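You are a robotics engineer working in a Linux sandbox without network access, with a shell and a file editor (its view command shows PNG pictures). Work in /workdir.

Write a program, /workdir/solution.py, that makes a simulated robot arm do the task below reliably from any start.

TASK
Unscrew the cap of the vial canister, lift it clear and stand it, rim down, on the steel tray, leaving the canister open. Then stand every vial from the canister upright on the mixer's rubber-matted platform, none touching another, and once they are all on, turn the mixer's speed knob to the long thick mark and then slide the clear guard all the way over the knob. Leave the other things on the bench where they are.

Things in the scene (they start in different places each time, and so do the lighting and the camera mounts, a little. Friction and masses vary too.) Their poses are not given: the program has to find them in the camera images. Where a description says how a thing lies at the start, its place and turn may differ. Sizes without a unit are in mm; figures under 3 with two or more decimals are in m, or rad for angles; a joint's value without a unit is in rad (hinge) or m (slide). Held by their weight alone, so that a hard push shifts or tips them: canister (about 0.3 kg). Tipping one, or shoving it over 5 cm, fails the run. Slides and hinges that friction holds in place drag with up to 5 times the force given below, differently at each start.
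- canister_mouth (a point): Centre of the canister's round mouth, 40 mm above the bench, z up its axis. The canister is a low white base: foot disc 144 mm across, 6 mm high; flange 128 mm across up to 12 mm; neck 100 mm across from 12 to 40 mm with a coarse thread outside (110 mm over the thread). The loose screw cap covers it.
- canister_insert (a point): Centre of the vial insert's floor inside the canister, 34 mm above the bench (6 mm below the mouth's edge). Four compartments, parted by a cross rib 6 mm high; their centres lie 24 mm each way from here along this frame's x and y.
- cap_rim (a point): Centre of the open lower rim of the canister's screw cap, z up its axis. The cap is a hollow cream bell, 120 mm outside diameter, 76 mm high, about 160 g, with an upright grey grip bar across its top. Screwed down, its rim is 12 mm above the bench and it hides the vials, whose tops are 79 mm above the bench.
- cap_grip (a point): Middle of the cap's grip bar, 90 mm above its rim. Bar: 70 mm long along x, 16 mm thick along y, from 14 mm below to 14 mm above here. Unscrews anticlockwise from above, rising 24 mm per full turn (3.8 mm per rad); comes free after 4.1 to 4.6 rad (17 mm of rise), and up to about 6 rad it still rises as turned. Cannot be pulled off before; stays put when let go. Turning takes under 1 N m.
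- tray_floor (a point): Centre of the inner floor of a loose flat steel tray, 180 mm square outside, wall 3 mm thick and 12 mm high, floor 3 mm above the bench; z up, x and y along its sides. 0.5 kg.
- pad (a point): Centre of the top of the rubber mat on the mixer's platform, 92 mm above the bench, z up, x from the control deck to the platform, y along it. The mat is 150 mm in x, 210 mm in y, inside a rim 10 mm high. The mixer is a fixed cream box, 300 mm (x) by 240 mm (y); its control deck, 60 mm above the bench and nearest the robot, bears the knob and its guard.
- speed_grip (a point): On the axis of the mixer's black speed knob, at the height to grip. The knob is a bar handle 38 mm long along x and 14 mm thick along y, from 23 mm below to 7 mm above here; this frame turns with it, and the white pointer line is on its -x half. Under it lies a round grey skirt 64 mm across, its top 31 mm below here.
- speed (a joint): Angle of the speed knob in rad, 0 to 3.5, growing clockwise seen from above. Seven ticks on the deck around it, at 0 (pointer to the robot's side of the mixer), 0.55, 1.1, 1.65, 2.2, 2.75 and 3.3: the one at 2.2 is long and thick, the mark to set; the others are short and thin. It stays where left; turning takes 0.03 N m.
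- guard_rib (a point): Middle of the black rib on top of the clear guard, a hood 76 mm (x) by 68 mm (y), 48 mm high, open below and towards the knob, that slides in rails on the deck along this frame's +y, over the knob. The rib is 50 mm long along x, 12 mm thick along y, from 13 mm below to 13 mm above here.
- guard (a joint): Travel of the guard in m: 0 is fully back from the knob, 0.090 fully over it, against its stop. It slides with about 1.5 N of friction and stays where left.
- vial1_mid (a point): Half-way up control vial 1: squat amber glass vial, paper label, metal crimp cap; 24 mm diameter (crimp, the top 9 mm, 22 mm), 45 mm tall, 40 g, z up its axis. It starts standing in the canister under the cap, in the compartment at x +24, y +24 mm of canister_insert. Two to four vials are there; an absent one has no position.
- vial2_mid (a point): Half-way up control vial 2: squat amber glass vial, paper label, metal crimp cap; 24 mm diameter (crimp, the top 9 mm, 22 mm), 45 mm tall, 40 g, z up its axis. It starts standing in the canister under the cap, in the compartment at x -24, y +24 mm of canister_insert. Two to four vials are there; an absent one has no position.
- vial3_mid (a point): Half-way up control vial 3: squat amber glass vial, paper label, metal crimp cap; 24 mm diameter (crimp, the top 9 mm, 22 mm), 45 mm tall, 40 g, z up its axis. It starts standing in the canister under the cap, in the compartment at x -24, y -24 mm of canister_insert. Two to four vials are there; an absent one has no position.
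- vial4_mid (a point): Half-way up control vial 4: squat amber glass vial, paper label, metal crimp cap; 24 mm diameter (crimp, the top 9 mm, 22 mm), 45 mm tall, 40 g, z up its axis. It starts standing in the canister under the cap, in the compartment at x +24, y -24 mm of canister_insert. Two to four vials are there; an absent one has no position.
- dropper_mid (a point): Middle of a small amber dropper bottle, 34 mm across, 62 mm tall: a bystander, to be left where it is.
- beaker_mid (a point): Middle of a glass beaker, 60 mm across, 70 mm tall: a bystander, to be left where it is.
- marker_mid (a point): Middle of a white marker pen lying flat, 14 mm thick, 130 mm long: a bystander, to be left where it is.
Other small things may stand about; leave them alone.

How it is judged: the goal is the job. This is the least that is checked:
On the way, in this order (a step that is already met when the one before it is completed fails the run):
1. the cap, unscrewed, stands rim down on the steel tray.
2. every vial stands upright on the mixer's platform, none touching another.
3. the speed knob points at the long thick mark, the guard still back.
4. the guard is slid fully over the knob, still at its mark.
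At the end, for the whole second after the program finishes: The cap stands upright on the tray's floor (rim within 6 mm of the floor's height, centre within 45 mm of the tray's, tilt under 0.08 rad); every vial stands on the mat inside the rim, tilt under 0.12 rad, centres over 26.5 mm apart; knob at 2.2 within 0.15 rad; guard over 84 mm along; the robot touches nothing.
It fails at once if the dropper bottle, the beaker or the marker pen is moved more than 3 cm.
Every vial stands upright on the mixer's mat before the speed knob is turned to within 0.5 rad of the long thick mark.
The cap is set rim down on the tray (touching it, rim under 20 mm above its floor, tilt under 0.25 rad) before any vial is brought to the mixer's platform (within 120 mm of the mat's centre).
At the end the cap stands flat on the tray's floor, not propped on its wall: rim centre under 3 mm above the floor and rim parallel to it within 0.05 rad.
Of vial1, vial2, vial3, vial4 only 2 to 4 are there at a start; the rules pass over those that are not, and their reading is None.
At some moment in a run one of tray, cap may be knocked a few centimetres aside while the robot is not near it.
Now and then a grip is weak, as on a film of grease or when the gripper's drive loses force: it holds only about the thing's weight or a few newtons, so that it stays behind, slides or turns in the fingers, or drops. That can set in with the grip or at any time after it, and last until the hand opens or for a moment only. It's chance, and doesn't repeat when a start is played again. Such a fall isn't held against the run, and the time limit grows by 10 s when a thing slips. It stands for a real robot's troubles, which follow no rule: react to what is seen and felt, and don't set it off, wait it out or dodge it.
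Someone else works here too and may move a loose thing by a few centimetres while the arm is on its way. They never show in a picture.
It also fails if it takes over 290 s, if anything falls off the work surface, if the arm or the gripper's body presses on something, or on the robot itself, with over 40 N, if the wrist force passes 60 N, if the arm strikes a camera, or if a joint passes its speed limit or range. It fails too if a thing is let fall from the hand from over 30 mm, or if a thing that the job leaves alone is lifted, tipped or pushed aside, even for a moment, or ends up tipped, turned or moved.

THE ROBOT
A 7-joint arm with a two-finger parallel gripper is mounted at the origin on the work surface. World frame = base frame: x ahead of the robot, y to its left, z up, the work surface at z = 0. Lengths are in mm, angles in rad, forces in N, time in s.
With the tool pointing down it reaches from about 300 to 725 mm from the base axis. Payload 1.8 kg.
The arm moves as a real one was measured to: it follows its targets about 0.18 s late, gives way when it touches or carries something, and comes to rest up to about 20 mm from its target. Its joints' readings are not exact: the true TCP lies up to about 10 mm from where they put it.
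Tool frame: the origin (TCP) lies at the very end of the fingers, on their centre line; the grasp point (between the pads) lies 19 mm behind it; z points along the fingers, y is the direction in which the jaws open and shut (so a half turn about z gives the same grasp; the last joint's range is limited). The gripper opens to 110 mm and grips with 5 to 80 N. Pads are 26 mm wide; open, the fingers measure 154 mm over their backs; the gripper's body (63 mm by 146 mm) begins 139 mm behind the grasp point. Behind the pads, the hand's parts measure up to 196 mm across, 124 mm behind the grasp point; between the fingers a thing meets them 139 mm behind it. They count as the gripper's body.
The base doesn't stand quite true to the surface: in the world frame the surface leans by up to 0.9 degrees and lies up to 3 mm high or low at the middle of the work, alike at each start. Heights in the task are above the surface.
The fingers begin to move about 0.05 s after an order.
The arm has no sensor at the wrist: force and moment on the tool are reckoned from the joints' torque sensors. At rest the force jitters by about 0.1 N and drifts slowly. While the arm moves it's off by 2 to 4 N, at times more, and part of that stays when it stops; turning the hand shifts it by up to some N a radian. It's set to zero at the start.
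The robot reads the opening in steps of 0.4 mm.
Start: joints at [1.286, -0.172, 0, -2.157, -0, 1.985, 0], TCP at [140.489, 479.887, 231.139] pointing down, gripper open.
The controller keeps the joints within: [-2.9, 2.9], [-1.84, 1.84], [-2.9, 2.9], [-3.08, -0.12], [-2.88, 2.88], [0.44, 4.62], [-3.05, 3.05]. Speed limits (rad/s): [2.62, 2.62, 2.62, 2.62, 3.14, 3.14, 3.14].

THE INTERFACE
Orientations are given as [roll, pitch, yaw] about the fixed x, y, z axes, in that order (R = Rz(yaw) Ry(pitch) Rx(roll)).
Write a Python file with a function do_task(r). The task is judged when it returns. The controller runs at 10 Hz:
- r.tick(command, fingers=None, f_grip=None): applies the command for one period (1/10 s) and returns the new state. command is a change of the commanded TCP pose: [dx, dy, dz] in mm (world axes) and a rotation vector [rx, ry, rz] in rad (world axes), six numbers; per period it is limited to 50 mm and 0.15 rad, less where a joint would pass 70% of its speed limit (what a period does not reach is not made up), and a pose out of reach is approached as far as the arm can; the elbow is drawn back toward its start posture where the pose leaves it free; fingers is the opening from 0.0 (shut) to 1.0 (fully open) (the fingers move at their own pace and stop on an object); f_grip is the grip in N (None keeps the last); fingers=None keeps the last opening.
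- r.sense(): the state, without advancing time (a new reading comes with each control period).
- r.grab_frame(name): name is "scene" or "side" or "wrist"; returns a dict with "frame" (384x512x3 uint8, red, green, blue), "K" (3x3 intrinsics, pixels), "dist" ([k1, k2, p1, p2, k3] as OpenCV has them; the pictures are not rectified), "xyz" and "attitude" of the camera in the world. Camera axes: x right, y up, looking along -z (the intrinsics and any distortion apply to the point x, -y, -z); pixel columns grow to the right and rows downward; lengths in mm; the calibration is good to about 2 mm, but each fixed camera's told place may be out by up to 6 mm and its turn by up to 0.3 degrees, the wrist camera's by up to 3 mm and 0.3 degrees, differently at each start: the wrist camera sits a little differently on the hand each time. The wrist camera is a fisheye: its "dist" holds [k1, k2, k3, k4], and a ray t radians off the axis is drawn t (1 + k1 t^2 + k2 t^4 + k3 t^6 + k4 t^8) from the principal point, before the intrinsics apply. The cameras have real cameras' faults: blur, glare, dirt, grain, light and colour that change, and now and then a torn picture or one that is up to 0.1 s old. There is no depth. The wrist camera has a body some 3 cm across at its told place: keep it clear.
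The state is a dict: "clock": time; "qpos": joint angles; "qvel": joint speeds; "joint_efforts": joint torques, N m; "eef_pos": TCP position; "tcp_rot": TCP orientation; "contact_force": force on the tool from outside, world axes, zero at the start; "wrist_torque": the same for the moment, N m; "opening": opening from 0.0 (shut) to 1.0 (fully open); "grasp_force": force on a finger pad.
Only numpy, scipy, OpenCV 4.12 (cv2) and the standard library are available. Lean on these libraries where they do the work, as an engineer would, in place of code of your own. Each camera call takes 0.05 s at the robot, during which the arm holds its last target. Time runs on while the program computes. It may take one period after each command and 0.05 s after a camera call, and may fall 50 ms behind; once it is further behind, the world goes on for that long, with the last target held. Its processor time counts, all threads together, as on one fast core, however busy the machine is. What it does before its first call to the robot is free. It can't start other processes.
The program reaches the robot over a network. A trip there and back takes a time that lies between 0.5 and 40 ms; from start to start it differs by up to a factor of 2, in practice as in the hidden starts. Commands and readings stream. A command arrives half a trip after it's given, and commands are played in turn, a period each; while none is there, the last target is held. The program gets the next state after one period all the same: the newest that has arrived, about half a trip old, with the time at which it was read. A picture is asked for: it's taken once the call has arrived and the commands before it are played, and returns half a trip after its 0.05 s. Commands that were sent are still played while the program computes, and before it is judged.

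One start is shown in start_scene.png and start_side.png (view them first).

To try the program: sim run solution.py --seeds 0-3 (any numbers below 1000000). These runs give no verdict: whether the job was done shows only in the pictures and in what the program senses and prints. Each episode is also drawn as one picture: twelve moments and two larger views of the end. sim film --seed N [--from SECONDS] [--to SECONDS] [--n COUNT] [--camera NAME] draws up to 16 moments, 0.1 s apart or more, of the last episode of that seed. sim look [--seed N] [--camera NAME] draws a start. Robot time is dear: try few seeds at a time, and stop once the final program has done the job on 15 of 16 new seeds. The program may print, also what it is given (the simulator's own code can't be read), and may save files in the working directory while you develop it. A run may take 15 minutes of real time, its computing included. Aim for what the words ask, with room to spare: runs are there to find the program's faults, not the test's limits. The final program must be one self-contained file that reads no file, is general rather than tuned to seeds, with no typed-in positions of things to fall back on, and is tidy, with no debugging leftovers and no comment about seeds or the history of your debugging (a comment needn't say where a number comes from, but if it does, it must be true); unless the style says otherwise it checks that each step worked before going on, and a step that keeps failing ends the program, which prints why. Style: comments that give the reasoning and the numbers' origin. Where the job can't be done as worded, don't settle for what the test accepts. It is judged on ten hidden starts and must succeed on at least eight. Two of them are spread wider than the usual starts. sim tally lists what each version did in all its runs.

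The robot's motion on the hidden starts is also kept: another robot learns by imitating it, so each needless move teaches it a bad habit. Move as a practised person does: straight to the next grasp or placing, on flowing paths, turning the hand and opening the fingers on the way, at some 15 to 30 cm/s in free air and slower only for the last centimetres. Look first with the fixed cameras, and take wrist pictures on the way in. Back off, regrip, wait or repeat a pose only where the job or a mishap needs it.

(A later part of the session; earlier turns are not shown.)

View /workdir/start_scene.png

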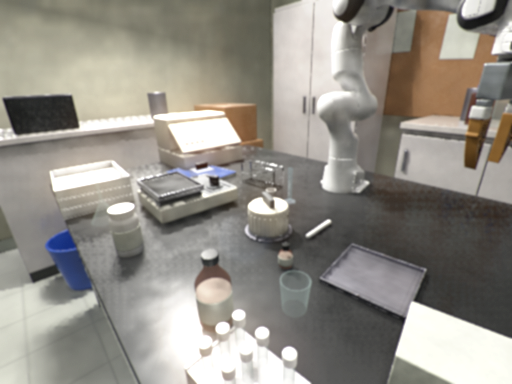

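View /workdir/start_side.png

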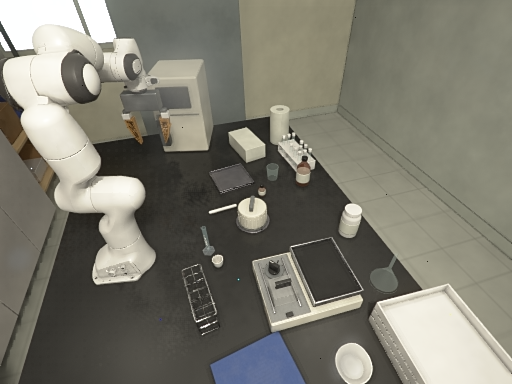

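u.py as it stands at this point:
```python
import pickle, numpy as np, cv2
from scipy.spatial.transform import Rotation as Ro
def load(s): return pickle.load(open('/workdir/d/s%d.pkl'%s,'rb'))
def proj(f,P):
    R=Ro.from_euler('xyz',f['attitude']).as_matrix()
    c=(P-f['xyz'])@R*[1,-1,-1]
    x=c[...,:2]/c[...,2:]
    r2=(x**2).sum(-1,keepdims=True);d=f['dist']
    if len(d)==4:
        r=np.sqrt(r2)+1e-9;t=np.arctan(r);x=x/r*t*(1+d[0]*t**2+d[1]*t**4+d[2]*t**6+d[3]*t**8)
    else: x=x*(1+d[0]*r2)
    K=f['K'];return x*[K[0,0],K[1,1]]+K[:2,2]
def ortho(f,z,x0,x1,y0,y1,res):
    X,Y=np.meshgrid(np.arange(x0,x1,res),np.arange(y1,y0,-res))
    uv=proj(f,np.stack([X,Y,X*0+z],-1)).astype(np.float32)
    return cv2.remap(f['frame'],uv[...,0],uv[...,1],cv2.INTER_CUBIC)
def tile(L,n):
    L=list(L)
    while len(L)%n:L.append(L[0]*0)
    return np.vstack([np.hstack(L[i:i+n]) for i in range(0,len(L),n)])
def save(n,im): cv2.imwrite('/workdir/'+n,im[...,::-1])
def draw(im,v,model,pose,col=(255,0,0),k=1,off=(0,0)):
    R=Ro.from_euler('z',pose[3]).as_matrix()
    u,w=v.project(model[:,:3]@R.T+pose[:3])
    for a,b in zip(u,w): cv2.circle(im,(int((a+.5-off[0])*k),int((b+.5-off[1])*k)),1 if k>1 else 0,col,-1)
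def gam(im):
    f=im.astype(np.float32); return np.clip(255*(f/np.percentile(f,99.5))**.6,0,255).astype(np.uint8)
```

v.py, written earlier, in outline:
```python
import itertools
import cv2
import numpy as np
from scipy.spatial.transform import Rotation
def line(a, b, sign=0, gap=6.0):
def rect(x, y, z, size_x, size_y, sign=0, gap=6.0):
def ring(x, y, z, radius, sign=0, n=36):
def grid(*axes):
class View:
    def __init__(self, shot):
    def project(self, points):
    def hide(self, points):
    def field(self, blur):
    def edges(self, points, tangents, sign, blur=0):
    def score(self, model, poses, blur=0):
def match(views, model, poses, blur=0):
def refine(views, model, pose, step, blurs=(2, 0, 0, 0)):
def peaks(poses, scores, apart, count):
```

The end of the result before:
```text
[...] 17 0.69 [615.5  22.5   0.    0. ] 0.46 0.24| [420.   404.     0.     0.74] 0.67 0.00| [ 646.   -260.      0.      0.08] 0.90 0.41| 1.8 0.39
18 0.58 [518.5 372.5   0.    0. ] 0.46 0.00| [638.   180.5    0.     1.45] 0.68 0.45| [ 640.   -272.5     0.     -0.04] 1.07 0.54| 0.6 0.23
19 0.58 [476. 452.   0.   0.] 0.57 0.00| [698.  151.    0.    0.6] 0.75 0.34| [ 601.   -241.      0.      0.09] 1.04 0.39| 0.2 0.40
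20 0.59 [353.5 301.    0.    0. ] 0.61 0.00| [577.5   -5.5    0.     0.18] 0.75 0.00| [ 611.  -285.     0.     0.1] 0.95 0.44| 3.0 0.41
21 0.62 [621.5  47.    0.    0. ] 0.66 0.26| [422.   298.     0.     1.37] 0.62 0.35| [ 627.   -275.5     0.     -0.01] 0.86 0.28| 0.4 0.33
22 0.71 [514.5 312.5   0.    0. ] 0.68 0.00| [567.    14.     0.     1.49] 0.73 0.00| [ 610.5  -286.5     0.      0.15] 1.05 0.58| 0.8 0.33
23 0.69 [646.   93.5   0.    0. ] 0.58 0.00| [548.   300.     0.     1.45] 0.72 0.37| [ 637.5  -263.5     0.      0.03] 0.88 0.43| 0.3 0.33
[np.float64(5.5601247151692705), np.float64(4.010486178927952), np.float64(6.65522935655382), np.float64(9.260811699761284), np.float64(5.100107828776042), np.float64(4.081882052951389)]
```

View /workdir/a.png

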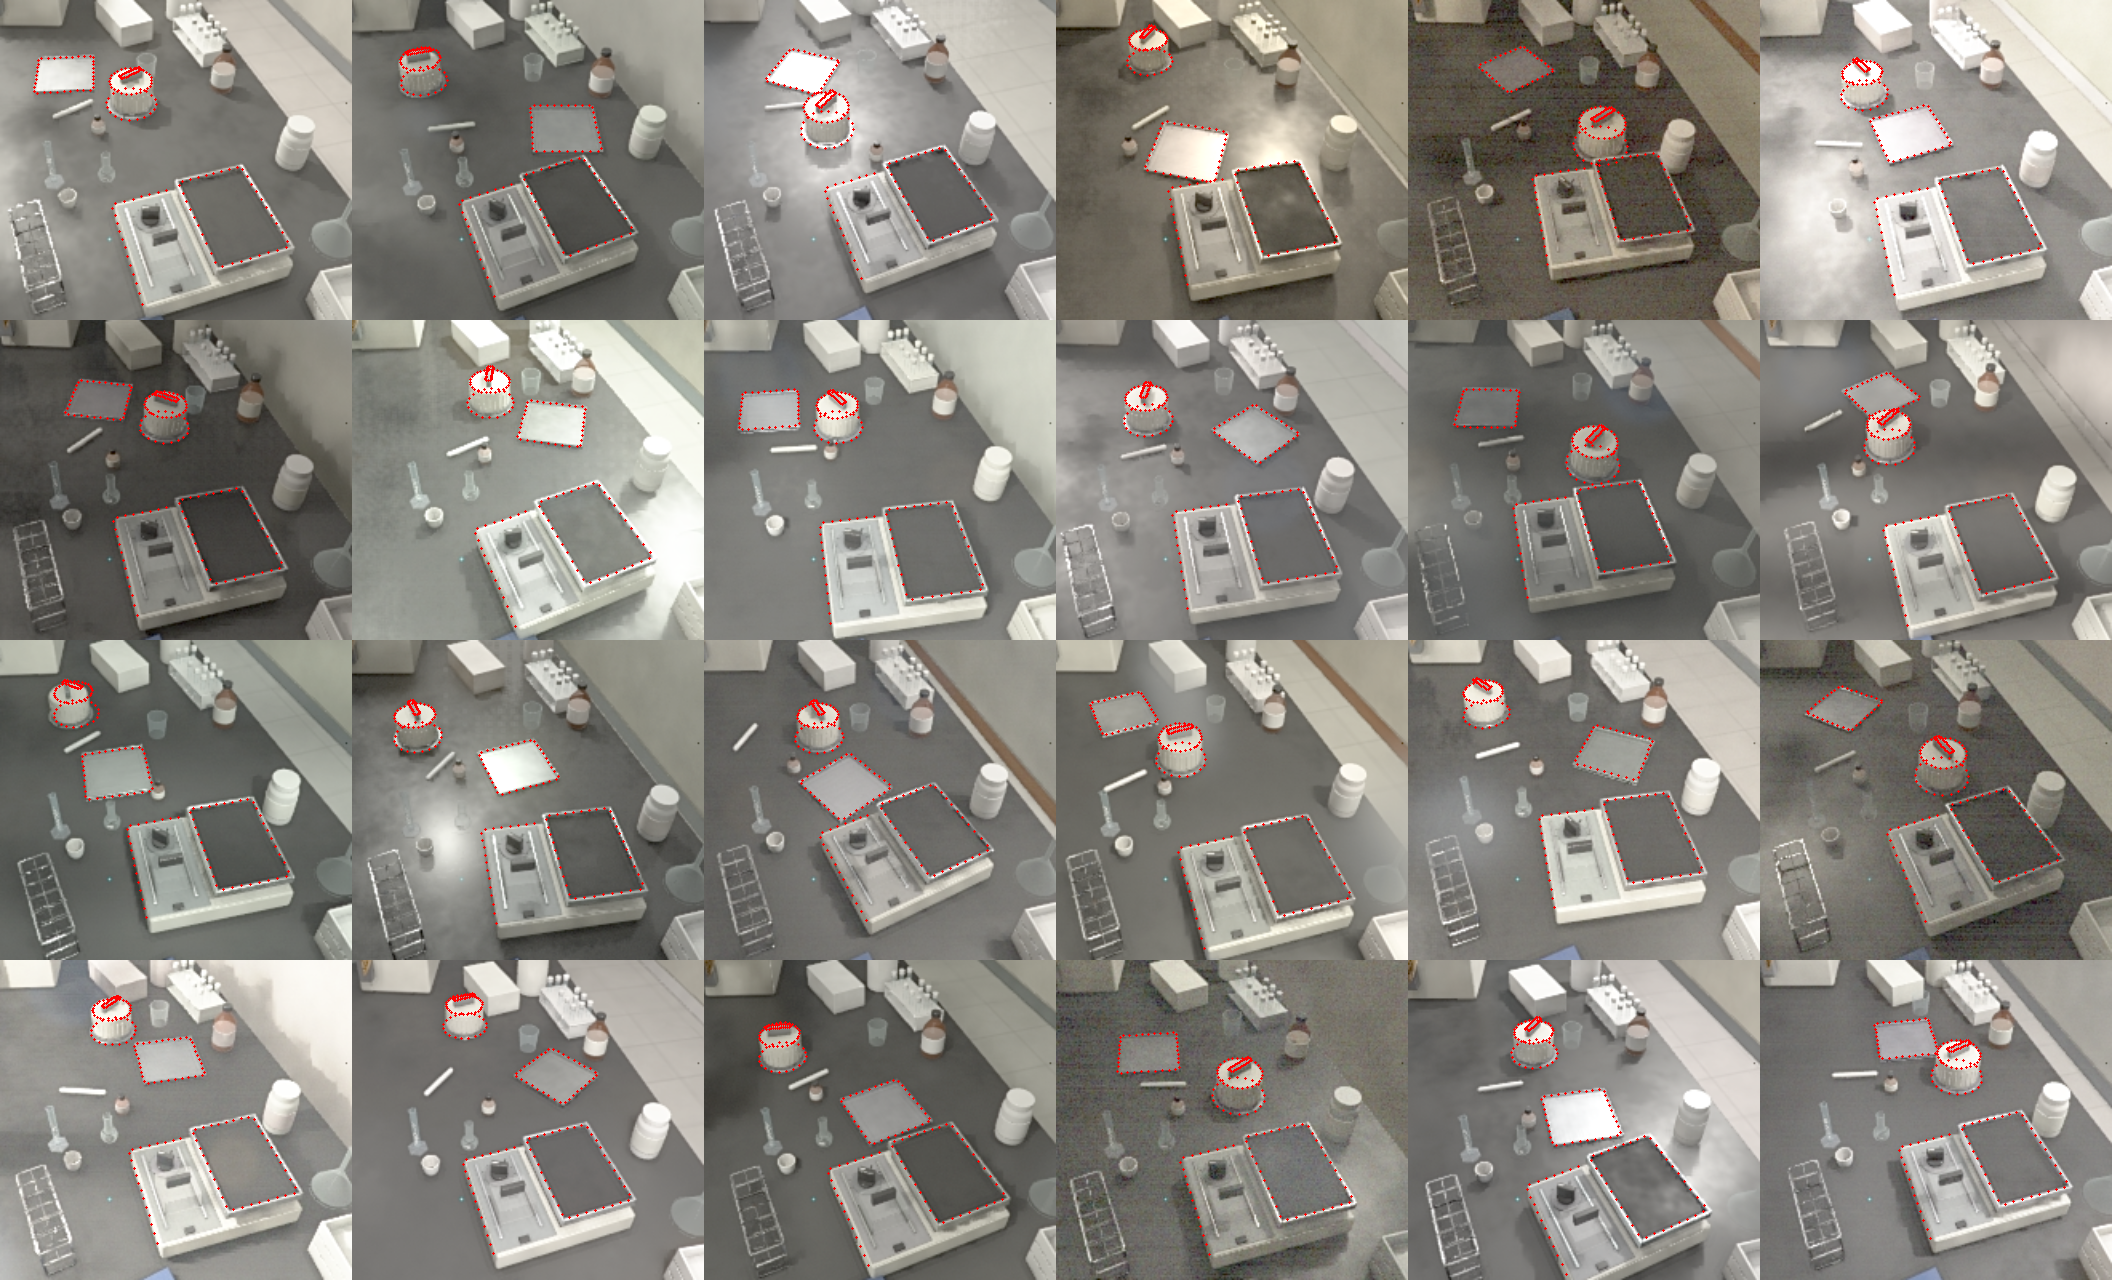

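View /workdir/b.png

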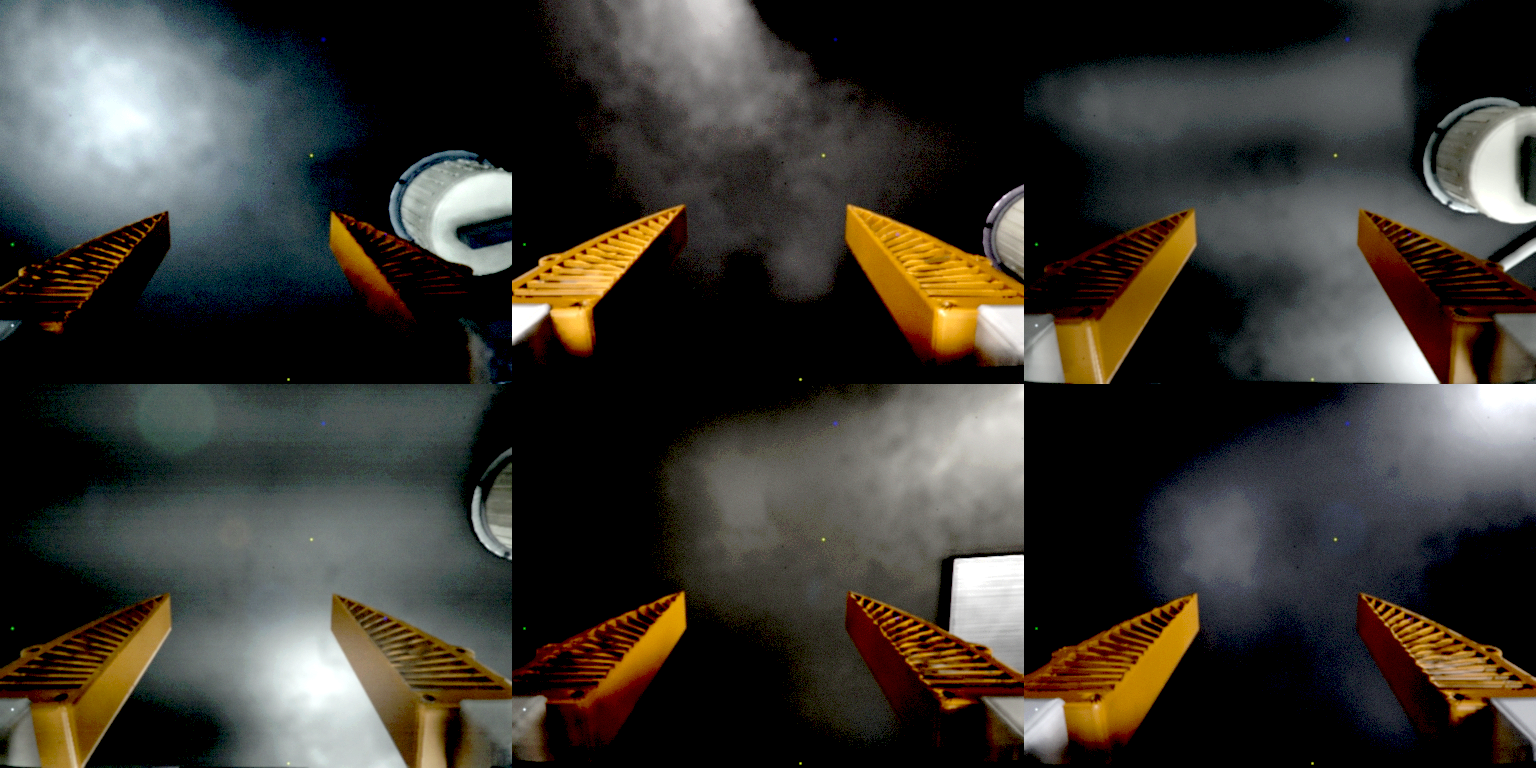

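```bash
cd /workdir; cat > t2.py <<'E'
from u import *; from v import *; import time
from scipy.optimize import minimize
np.set_printoptions(suppress=True,linewidth=200,precision=2)
CAP=np.vstack([ring(0,0,88,59,1,28),ring(0,0,4,72,0,20)])
BAR=np.vstack([rect(0,0,116,70,16,0),rect(0,0,88,70,16,-1)])
TRAY=rect(0,0,8,178,178,0,20)
P=[];W=[]
for s in range(24):
    d=load(s);V=[View(d[n][0]) for n in('side','scene')]
    xs,ys=np.arange(200,780,12),np.arange(-300,620,12)
    c=search(V,CAP,grid(xs,ys,0,0),(4,4,4,0))
    b=grid(*c[0][0][:3],np.arange(0,np.pi,.1));bs=match(V,BAR,b);b=b[bs.argmax()]
    tr=search(V,TRAY,grid(xs,ys,0,np.arange(9)*np.pi/18),(4,4,4,.05),count=6)
    print(s,c[0],tr[0],'%.1f %.2f'%(b[3],bs.max()));P.append(c[0][0])
    v=View(d['wrist'][0]);st=d['s'];R=Ro.from_euler('xyz',st['tcp_rot']).as_matrix()*[1,-1,-1]
    v.xyz=(v.xyz-st['eef_pos'])@R;v.R=R.T@v.R
    f=v.rgb.astype(np.float32);v.grey=np.maximum(f[...,0]-f[...,2],0)
    W.append(v)
P=np.array(P);A=np.c_[P[:,:2]/100-[5,0],P[:,0]*0+1];k=np.linalg.lstsq(A,P[:,2])[0];print(k,(A@k-P[:,2]).std())
def FM(p):
    y0,a0,a1,b0,b1=p;L=[]
    for s in(1,-1):
        L+=[line((a1,s*75,50),(a0,s*56,0),s,3),line((12,s*y0,0),(-12,s*y0,0),s,1.5),line((-b0,s*y0,0),(-b1,s*y0,50),s,3)]
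    return np.vstack(L)
p=np.array([55,12,13,12,13.])
for it in range(3):
    fits=[refine([v],FM(p),np.zeros(4),(1.5,1.5,1.5,0),(2,0,0,0)) for v in W]
    O=np.array([f[0] for f in fits]);print(O.mean(0),O.std(0),np.mean([f[1] for f in fits]));O-=O.mean(0)
    p=minimize(lambda p:-sum(v.score(FM(p),o,1)[0] for v,o in zip(W,O)),p,method='Nelder-Mead',options=dict(maxfev=300)).x;print(p)
for f in fits:print(f)
L=[]
for v,f in zip(W,fits):
    im=cv2.resize(gam(v.rgb)[190:310,100:410],None,fx=2,fy=2);draw(im,v,FM(p),f[0],(0,255,0),k=2,off=(100,190));L.append(im)
save('a.png',tile(L[:15],3))
E
python3 t2.py
```

View /workdir/a.png

```text
0 (array([521.5, 194.5,   1.5,   0. ]), 0.7092728614807129) (array([357.  , 386.5 ,   5.  ,   1.38]), 0.7714941501617432) 0.3 0.31
1 (array([365.5, 364.5,  -7. ,   0. ]), 0.7054607272148132) (array([702.5 ,  33.  ,   2.5 ,   1.26]), 0.819692850112915) 0.1 0.20
2 (array([484. ,  89.5,  -1.5,   0. ]), 0.5650820732116699) (array([476.5 , 350.5 ,   5.5 ,   0.92]), 0.8160055875778198) 0.6 0.32
3 (array([450.5, 446. ,  -7. ,   0. ]), 0.5828130841255188) (array([467.  ,  18.5 ,   2.5 ,   1.05]), 0.6501756310462952) 0.7 0.33
4 (array([614.,  -4.,   0.,   0.]), 0.584815263748169) (array([448.  , 379.  ,   1.  ,   0.44]), 0.7282201051712036) 0.5 0.27
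5 (array([454.5, 299.5,   0.5,   0. ]), 0.5698758363723755) (array([534.5 ,  87.  ,   8.5 ,   0.05]), 0.6754821538925171) 1.9 0.38
6 (array([603.5, 184. ,   0.5,   0. ]), 0.6784816980361938) (array([440.5 , 352.5 ,   4.5 ,   1.18]), 0.7633867263793945) 2.4 0.39
7 (array([542. , 287.5,  -2. ,   0. ]), 0.6674870252609253) (array([691.5 , 139.  ,   2.5 ,   1.07]), 0.7088502645492554) 1.2 0.33
8 (array([526., 209.,  -7.,   0.]), 0.562687873840332) (array([338.  , 334.5 ,  -1.5 ,   1.43]), 0.779908299446106) 2.0 0.28
9 (array([414.5, 253. ,  -2. ,   0. ]), 0.6717389822006226) (array([703.5 , 119.  ,   4.5 ,   0.47]), 0.7451820373535156) 1.2 0.36
10 (array([628.5,  21.5,   0. ,   0. ]), 0.6192860007286072) (array([389. , 317.5,   5.5,   1.3]), 0.7356178760528564) 0.7 0.24
11 (array([463. , 123.5,   2. ,   0. ]), 0.6645992398262024) (array([483.5 , 357.  ,   4.  ,   0.41]), 0.7001478672027588) 0.7 0.34
12 (array([381.5, 423. ,  -7.5,   0. ]), 0.5397471785545349) (array([449.5 , 125.5 ,   4.5 ,  -0.12]), 0.6709049940109253) 1.4 0.30
13 (array([339. , 317.5,  -1.5,   0. ]), 0.6867393851280212) (array([590.5 , 106.  ,   5.5 ,   0.07]), 0.8355612754821777) 1.7 0.33
14 (array([484.5, 253.5,  -5. ,   0. ]), 0.6330456137657166) (array([502.5 ,  29.5 ,   5.  ,   0.43]), 0.7333865165710449) 1.8 0.32
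15 (array([498. , 160.5,  -3.5,   0. ]), 0.6783689260482788) (array([370.5 , 422.5 ,   4.5 ,   0.12]), 0.7118630409240723) 0.1 0.29
16 (array([365. , 376.5,  -9. ,   0. ]), 0.5554753541946411) (array([689.  ,  88.  ,  -3.  ,   0.92]), 0.6741296052932739) 2.1 0.28
17 (array([616.,  28.,  -6.,   0.]), 0.5366613864898682) (array([418.  , 404.5 ,  -1.5 ,   0.75]), 0.6979467868804932) 1.8 0.22
18 (array([516. , 377.5,  -3.5,   0. ]), 0.5349116921424866) (array([640.  , 179.  ,   5.  ,   1.42]), 0.8366612792015076) 0.8 0.24
19 (array([474. , 451.5,  -2.5,   0. ]), 0.612945556640625) (array([697.5 , 151.  ,  -1.5 ,   0.62]), 0.770100474357605) 0.2 0.36
20 (array([352.5, 301. ,  -2.5,   0. ]), 0.6612155437469482) (array([577.  ,  -6.5 ,   3.5 ,   0.17]), 0.8109799027442932) 0.0 0.32
21 (array([621.5,  47. ,  -1. ,   0. ]), 0.6691780686378479) (array([423.  , 295.5 ,   5.5 ,   1.37]), 0.6571470499038696) 0.4 0.31
22 (array([513.5, 312.5,  -2.5,   0. ]), 0.7299171686172485) (array([567.5 ,  12.  ,   5.5 ,   1.48]), 0.8745654821395874) 0.8 0.31
23 (array([648.5,  97. ,  -4.5,   0. ]), 0.7335269451141357) (array([548.5 , 298.  ,   1.5 ,   1.44]), 0.7428617477416992) 0.4 0.35
[-0.04 -1.   -0.61] 2.6995055762202838
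[-3.73  4.6   5.88  0.  ] [2.61 6.42 4.7  0.  ] 0.08004695934262902
[54.17  8.77 10.24  8.44 11.38]
[-1.98  4.46  3.95  0.  ] [2.92 5.82 4.01 0.  ] 0.08066210147323243
[76.19  3.39  5.1  12.04 13.08]
[ 0.71  0.31 -2.48  0.  ] [2.92 2.54 5.36 0.  ] 0.19026663961509863
[74.99  3.89  6.71 10.05 10.36]
(array([ 3.38,  1.5 , -5.06,  0.  ]), 0.20716650784015656)
(array([-4.12, -0.75, -1.69,  0.  ]), 0.17560812830924988)
(array([ 3.  ,  0.56, -5.25,  0.  ]), 0.11090536415576935)
(array([ -3.38,   4.31, -13.12,   0.  ]), 0.17530851066112518)
(array([ 1.88,  0.56, -6.56,  0.  ]), 0.220883309841156)
(array([-5.25, -1.88,  9.  ,  0.  ]), 0.058857183903455734)
(array([6.  , 2.25, 4.5 , 0.  ]), 0.1805446594953537)
(array([ 1.88,  0.  , -6.38,  0.  ]), 0.20831428468227386)
(array([2.25, 1.5 , 0.94, 0.  ]), 0.2031189352273941)
(array([ 5.44,  0.75, -5.06,  0.  ]), 0.20209190249443054)
(array([2.62, 4.12, 3.94, 0.  ]), 0.19601081311702728)
(array([-0.38, -1.31, -2.81,  0.  ]), 0.18261998891830444)
(array([  1.88,  -2.06, -11.25,   0.  ]), 0.27534252405166626)
(array([ 1.31,  4.31, -3.56,  0.  ]), 0.03259452059864998)
(array([ -0.75,  -1.88, -10.12,   0.  ]), 0.24425259232521057)
(array([ 1.31,  3.  , -0.94,  0.  ]), 0.25178176164627075)
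(array([-2.25, -0.94, -5.62,  0.  ]), 0.255251944065094)
(array([-3.  , -5.44,  3.75,  0.  ]), 0.1751309633255005)
(array([-0.75,  0.94, -0.94,  0.  ]), 0.1251600831747055)
(array([-0.56,  0.19, -5.62,  0.  ]), 0.26227426528930664)
(array([0.38, 1.88, 5.06, 0.  ]), 0.1845613420009613)
(array([-0.56,  1.88, -2.81,  0.  ]), 0.16075561940670013)
(array([ 5.62, -5.62, -3.19,  0.  ]), 0.21224620938301086)
(array([ 1.12, -0.38,  3.19,  0.  ]), 0.2656179368495941)
```

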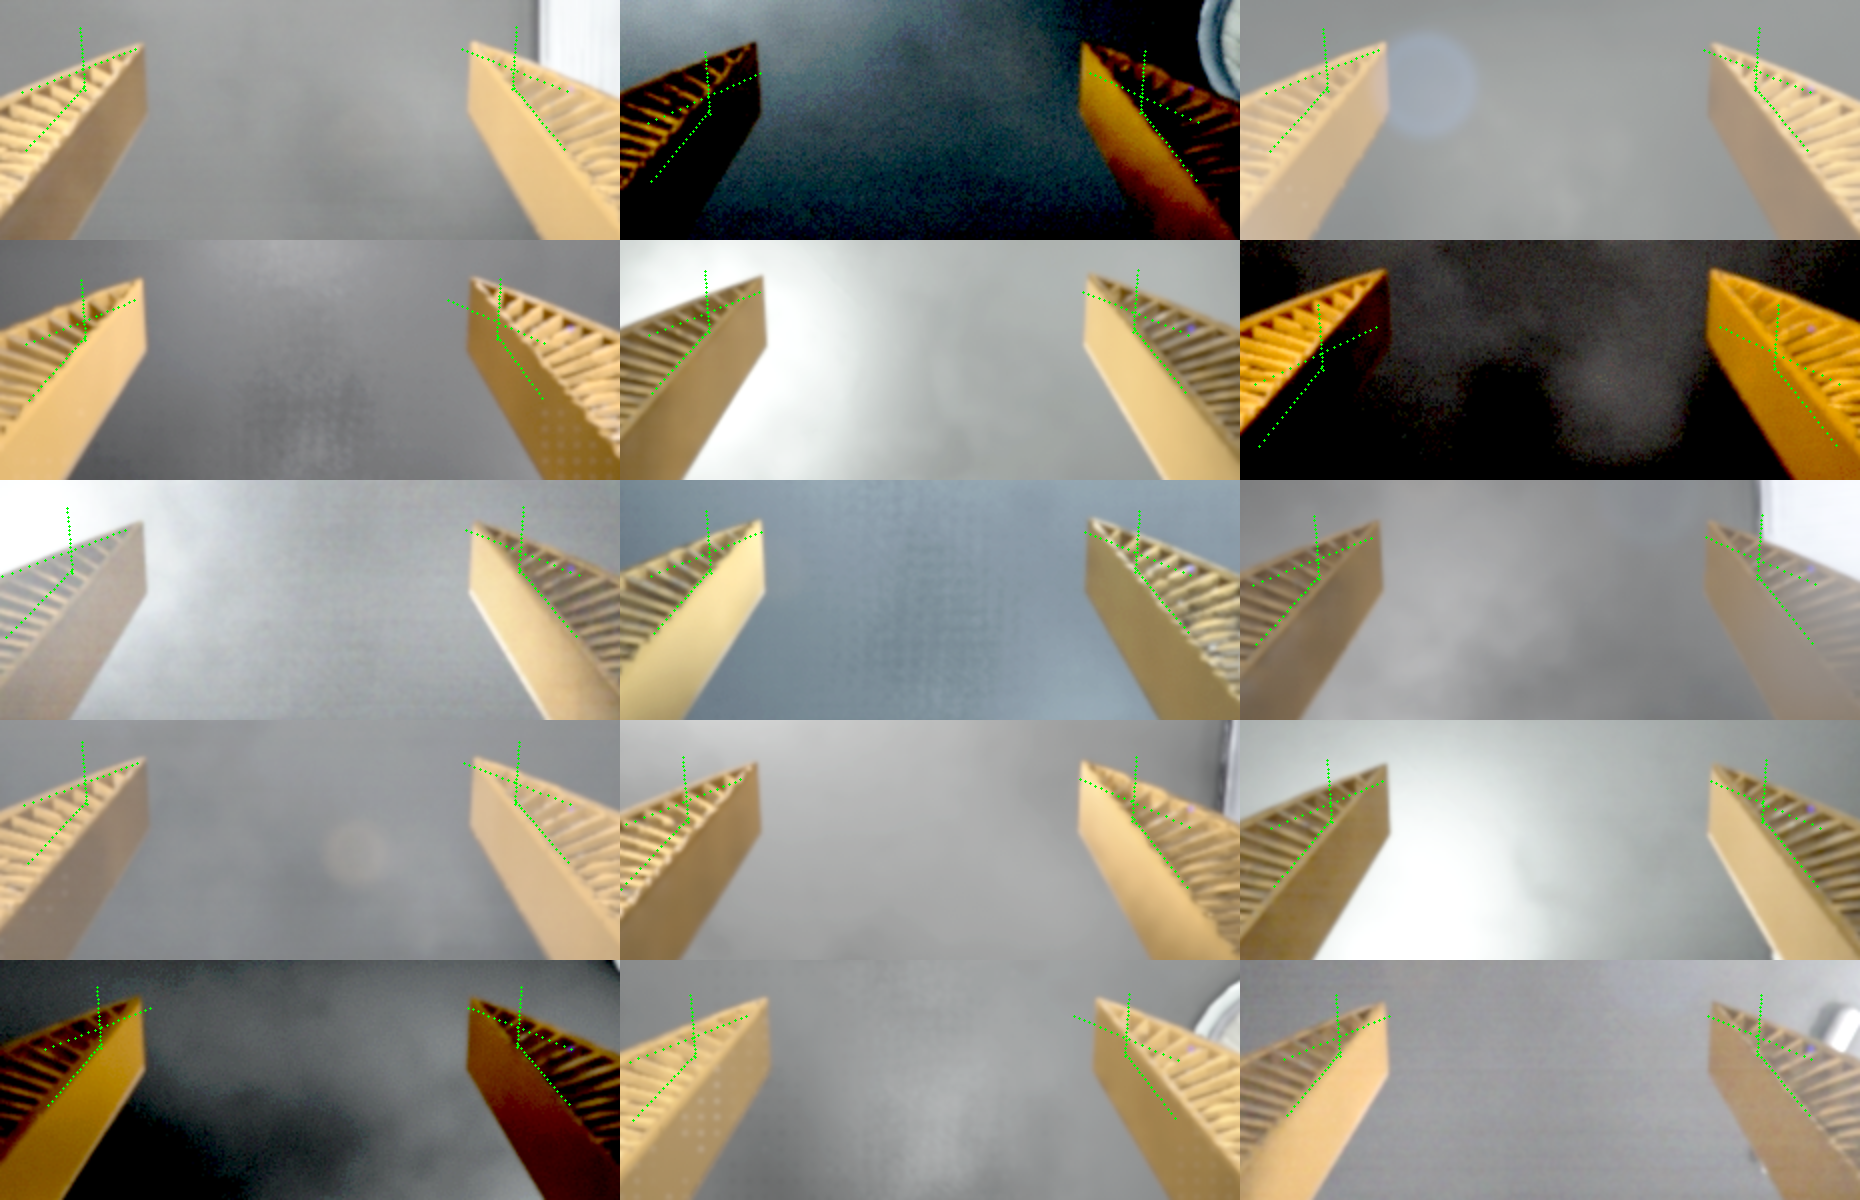

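```bash
cd /workdir; sed -i 's/,s,3)/,-s,3)/g; s/,s,1.5)/,-s,1.5)/' t2.py; python3 t2.py | tail -30
```

View /workdir/a.png

```text
[ 1.55 -0.88  1.27  0.  ] [1.22 1.12 1.81 0.  ] 0.7642051428556442
[55.59 12.94 15.13 13.58 13.68]
[-0.2  -0.95 -0.62  0.  ] [1.04 1.14 1.96 0.  ] 0.8543574462334315
[55.52 12.95 15.17 13.85 13.6 ]
[-0.13 -0.95 -0.29  0.  ] [1.05 1.13 1.98 0.  ] 0.8561484292149544
[55.49 12.9  15.17 13.89 13.56]
(array([-1.31, -1.5 ,  0.  ,  0.  ]), 0.8778275847434998)
(array([-1.31,  0.94, -3.  ,  0.  ]), 0.6285619735717773)
(array([-1.5 , -1.5 , -0.19,  0.  ]), 0.8971472978591919)
(array([ 0.38, -1.12,  0.  ,  0.  ]), 0.8750052452087402)
(array([ 0.94, -0.75, -2.06,  0.  ]), 0.8671219944953918)
(array([ 1.88, -2.25, -6.19,  0.  ]), 0.7310690879821777)
(array([ 0.19, -1.69,  3.  ,  0.  ]), 0.8699424862861633)
(array([ 0.19, -0.56,  1.5 ,  0.  ]), 0.9364966750144958)
(array([-0.38,  0.  ,  0.56,  0.  ]), 0.9133399724960327)
(array([ 0.56, -2.25,  0.19,  0.  ]), 0.9084432721138)
(array([-1.31,  1.12, -2.25,  0.  ]), 0.870729923248291)
(array([-1.88, -1.88, -0.94,  0.  ]), 0.9072165489196777)
(array([ 1.12, -0.56,  0.19,  0.  ]), 0.9029367566108704)
(array([ 0.56, -2.62,  1.12,  0.  ]), 0.8976804614067078)
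(array([-0.94, -1.69, -0.19,  0.  ]), 0.8890544772148132)
(array([0.38, 1.69, 2.62, 0.  ]), 0.9114084243774414)
(array([-1.31, -0.75,  1.12,  0.  ]), 0.9160511493682861)
(array([ 1.88, -0.75,  0.38,  0.  ]), 0.8437125086784363)
(array([-1.12, -1.12,  2.25,  0.  ]), 0.782905638217926)
(array([ 0.  ,  0.75, -1.31,  0.  ]), 0.8568276166915894)
(array([ 0.19, -1.12, -0.75,  0.  ]), 0.9173486828804016)
(array([ 0.75, -0.94, -3.19,  0.  ]), 0.7219408750534058)
(array([ 0.  , -2.25,  0.19,  0.  ]), 0.7500770688056946)
(array([-1.12, -1.88,  0.  ,  0.  ]), 0.874716579914093)
```

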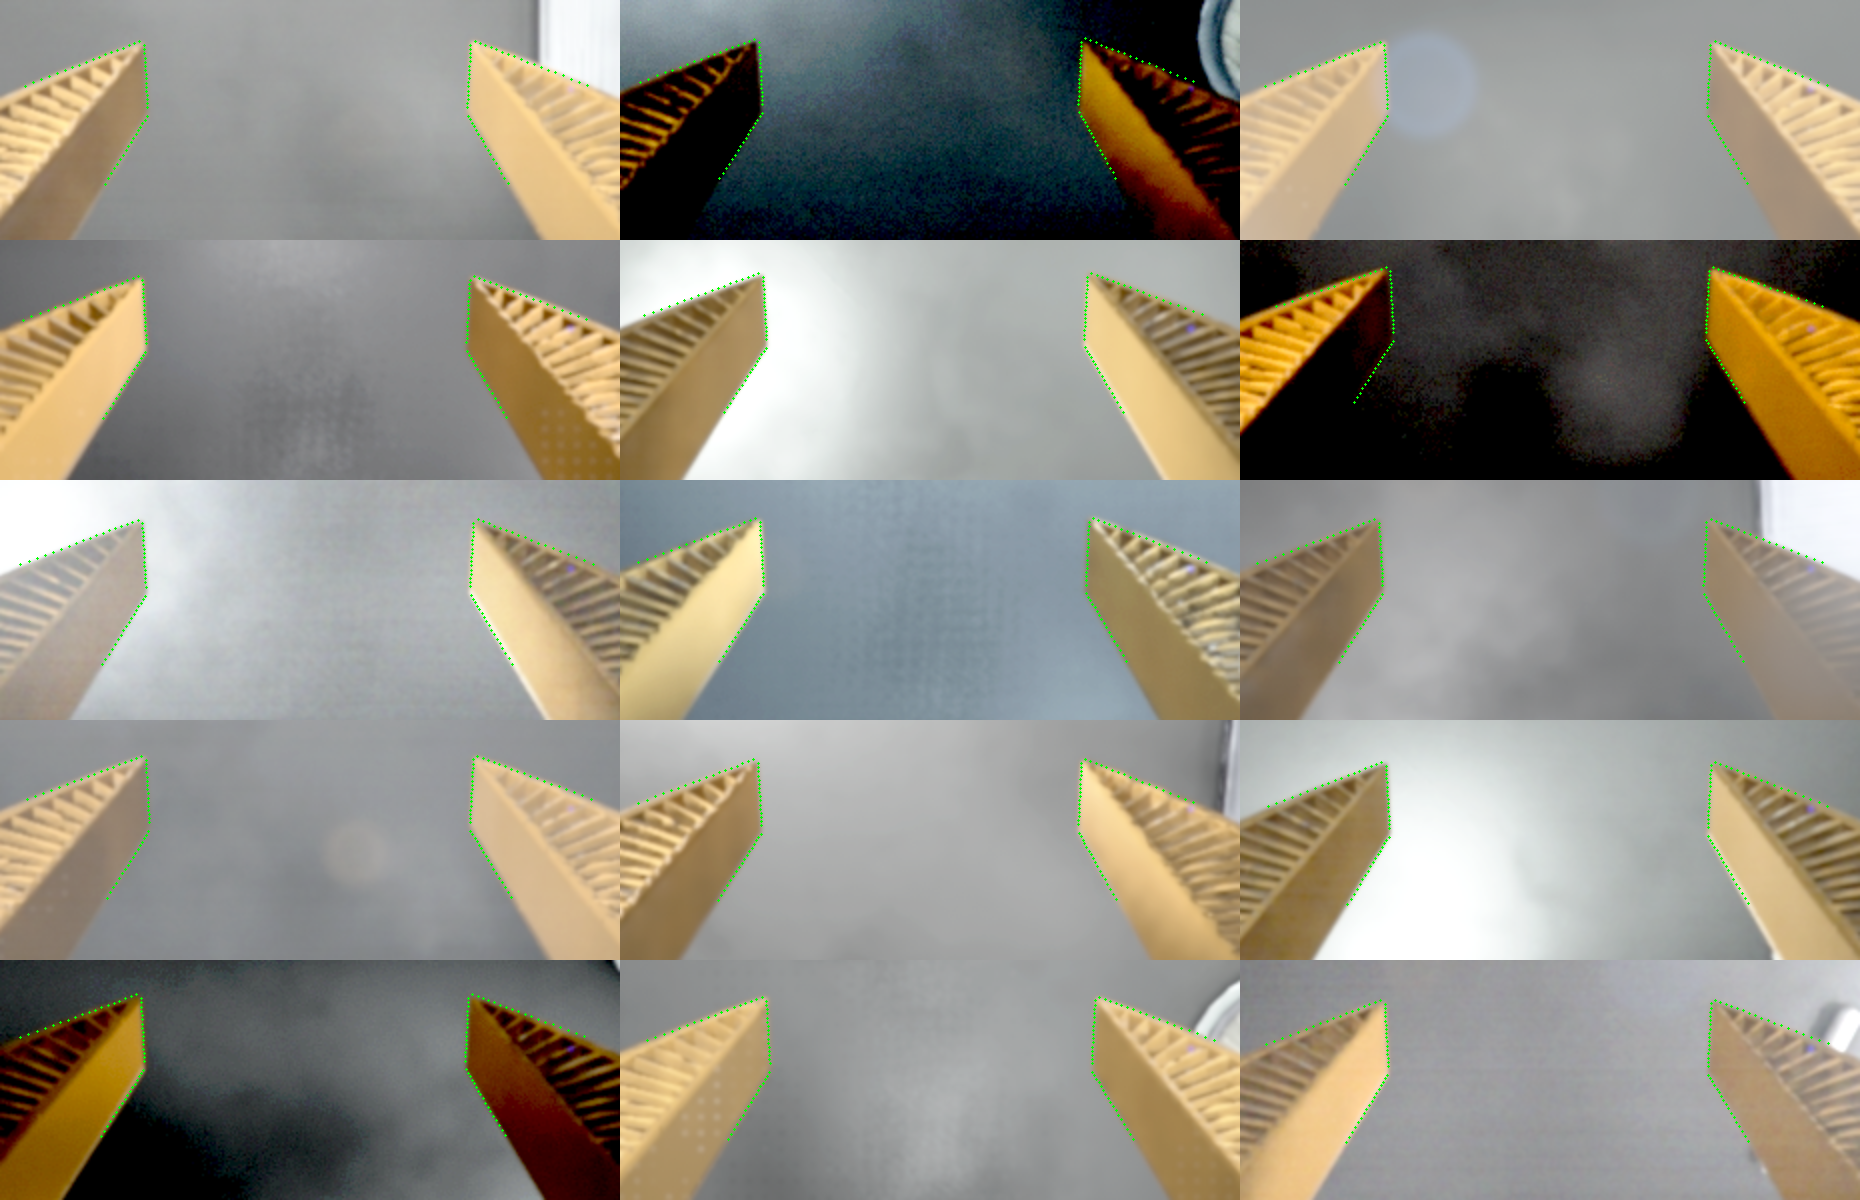

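```bash
cd /workdir; cat > t3.py <<'E'
from u import *; from v import *
from scipy.optimize import minimize
np.set_printoptions(suppress=True,linewidth=200,precision=2)
log,fr=pickle.load(open('d/p1.pkl','rb'))
V=[]
for f in fr:
    v=View(f);st=f['s'];R=Ro.from_euler('xyz',st['tcp_rot']).as_matrix()*[1,-1,-1];v.xyz=v.xyz-R@[-1.8,-1.5,0]
    for s in(1,-1):
        h=55*st['opening']
        v.hide(np.array([(x,s*(h+y),z) for x in(-16,17) for y,z in((-2,-2),(3,-2),(-2,110),(48,110))])@R.T+st['eef_pos'])
    V.append(v)
def fit(name,fn,p0,vs):
    best=None
    for dz in(-6,0,6):
      p=np.array(p0,float);p[2]+=dz
      for b in(3,1,0):
        r=minimize(lambda p:-match(vs,fn(p[4:]),np.r_[p[:3],p[3]/100],b)[0],p,method='Nelder-Mead',options=dict(maxfev=900,initial_simplex=p+np.vstack([p*0,np.eye(len(p))*(b+.7)])));p=r.x
      if best is None or r.fun<best.fun:best=r
    print(name,best.x,-best.fun)
M=[V[i] for i in(5,6,7,9)]
fit('rim',lambda q:np.vstack([rect(0,0,0,q[0]+5,q[1]+5,1),rect(0,0,0,q[0]-5,q[1]-5,-1)]),[612,-308,108,0,156,216],M)
fit('deck',lambda q:np.vstack([line((0,q[0]/2,0),(0,-q[0]/2,0),1),line((120,q[0]/2,0),(0,q[0]/2,0),1),line((0,-q[0]/2,0),(120,-q[0]/2,0),1)]),[395,-315,65,0,240],M)
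fit('rails',lambda q:np.vstack([rect(s*q[0],0,0,q[1],q[2],1,4) for s in(1,-1)]),[455,-310,72,0,42,6,190],M)
fit('skirt',lambda q:ring(0,0,0,q[0],-1),[455,-258,70,0,32],M)
def tick(a,r0,r1,w):
    m=rect(-(r0+r1)/2,0,0,r1-r0,w,-1,2);R=Ro.from_euler('z',-a).as_matrix();m[:,:3]=m[:,:3]@R.T;m[:,3:6]=m[:,3:6]@R.T;return m
fit('ticks',lambda q:np.vstack([tick(2.2,q[0],q[1],3.5)]+[tick(a,q[0],q[2],2.5) for a in(.55,1.1,1.65,2.75)]),[455,-258,66,0,35,47,40],M)
fit('knob',lambda q:rect(0,0,0,38,14,0,3),[455,-258,112,-30],M)
fit('pointer',lambda q:rect(0,0,0,q[0],q[1],1,1.5),[445,-255,112,-30,15,3],M)
fit('rib',lambda q:rect(0,0,0,50,12,-1,3),[455,-346,142,0],M)
for i in(1,2,3,4):
    fit('capring%d'%i,lambda q:ring(0,0,86,60,1,60),[525,190,0,0],[V[i]])
    fit('bar%d'%i,lambda q:rect(0,0,115,70,16,-1,3),[525,190,0,27],[V[i]])
fit('capring',lambda q:ring(0,0,0,q[0],1,60),[525,190,88,0,60],V[1:5])
fit('bar',lambda q:rect(0,0,0,q[0],q[1],-1,3),[525,190,116,27,70,16],V[1:5])
c=np.array([l[0][:3] for l in log]);m=np.array([l[1]['eef_pos'] for l in log])
dc,dm=np.diff(c,axis=0),np.diff(m,axis=0)
print(np.linalg.lstsq(np.stack([dc[8-i:len(dc)-i].ravel() for i in range(8)],1),dm[8:].ravel())[0])
E
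python3 t3.py
```

```text
rim [ 613.26 -310.5   112.81    0.78  156.12  217.41] 0.3208328187465668
deck [ 397.36 -312.36   67.63   -0.54  240.54] 0.5501878261566162
rails [ 459.39 -306.37   75.2    -0.12   41.98    5.26  186.75] 0.526229977607727
skirt [ 469.69 -256.95   80.15  -12.42   29.76] 0.3392208516597748
ticks [ 459.58 -256.84   70.81    1.57   34.82   47.84   37.82] 0.4228580892086029
knob [ 458.44 -256.28  112.62  -30.26] 0.22449596226215363
pointer [ 451.96 -253.22  115.52  -28.06    9.86    3.18] 0.3831135332584381
rib [ 460.32 -340.12  126.52    0.33] 0.4055699408054352
capring1 [534.49 196.12  -3.42  -1.65] 0.8386783003807068
bar1 [542.05 197.05  19.93  25.31] 0.45383790135383606
capring2 [533.32 196.75  -3.04  -2.48] 0.6445877552032471
bar2 [541.   197.84  14.94  26.04] 0.5391914248466492
capring3 [537.35 200.    -5.03   5.74] 0.5172110795974731
bar3 [534.61 199.36  -8.48  29.02] 0.40839698910713196
capring4 [535.43 197.31   2.93 -14.98] 0.4847175180912018
bar4 [535.29 201.     1.16  27.04] 0.41310542821884155
capring [535.74 197.13  91.63 -23.83  58.28] 0.584376335144043
bar [545.16 180.89  91.57  26.12  72.08  21.94] 0.40516197681427
[ 0.02  0.02  0.44  0.33  0.23  0.04 -0.01 -0.1 ]
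```

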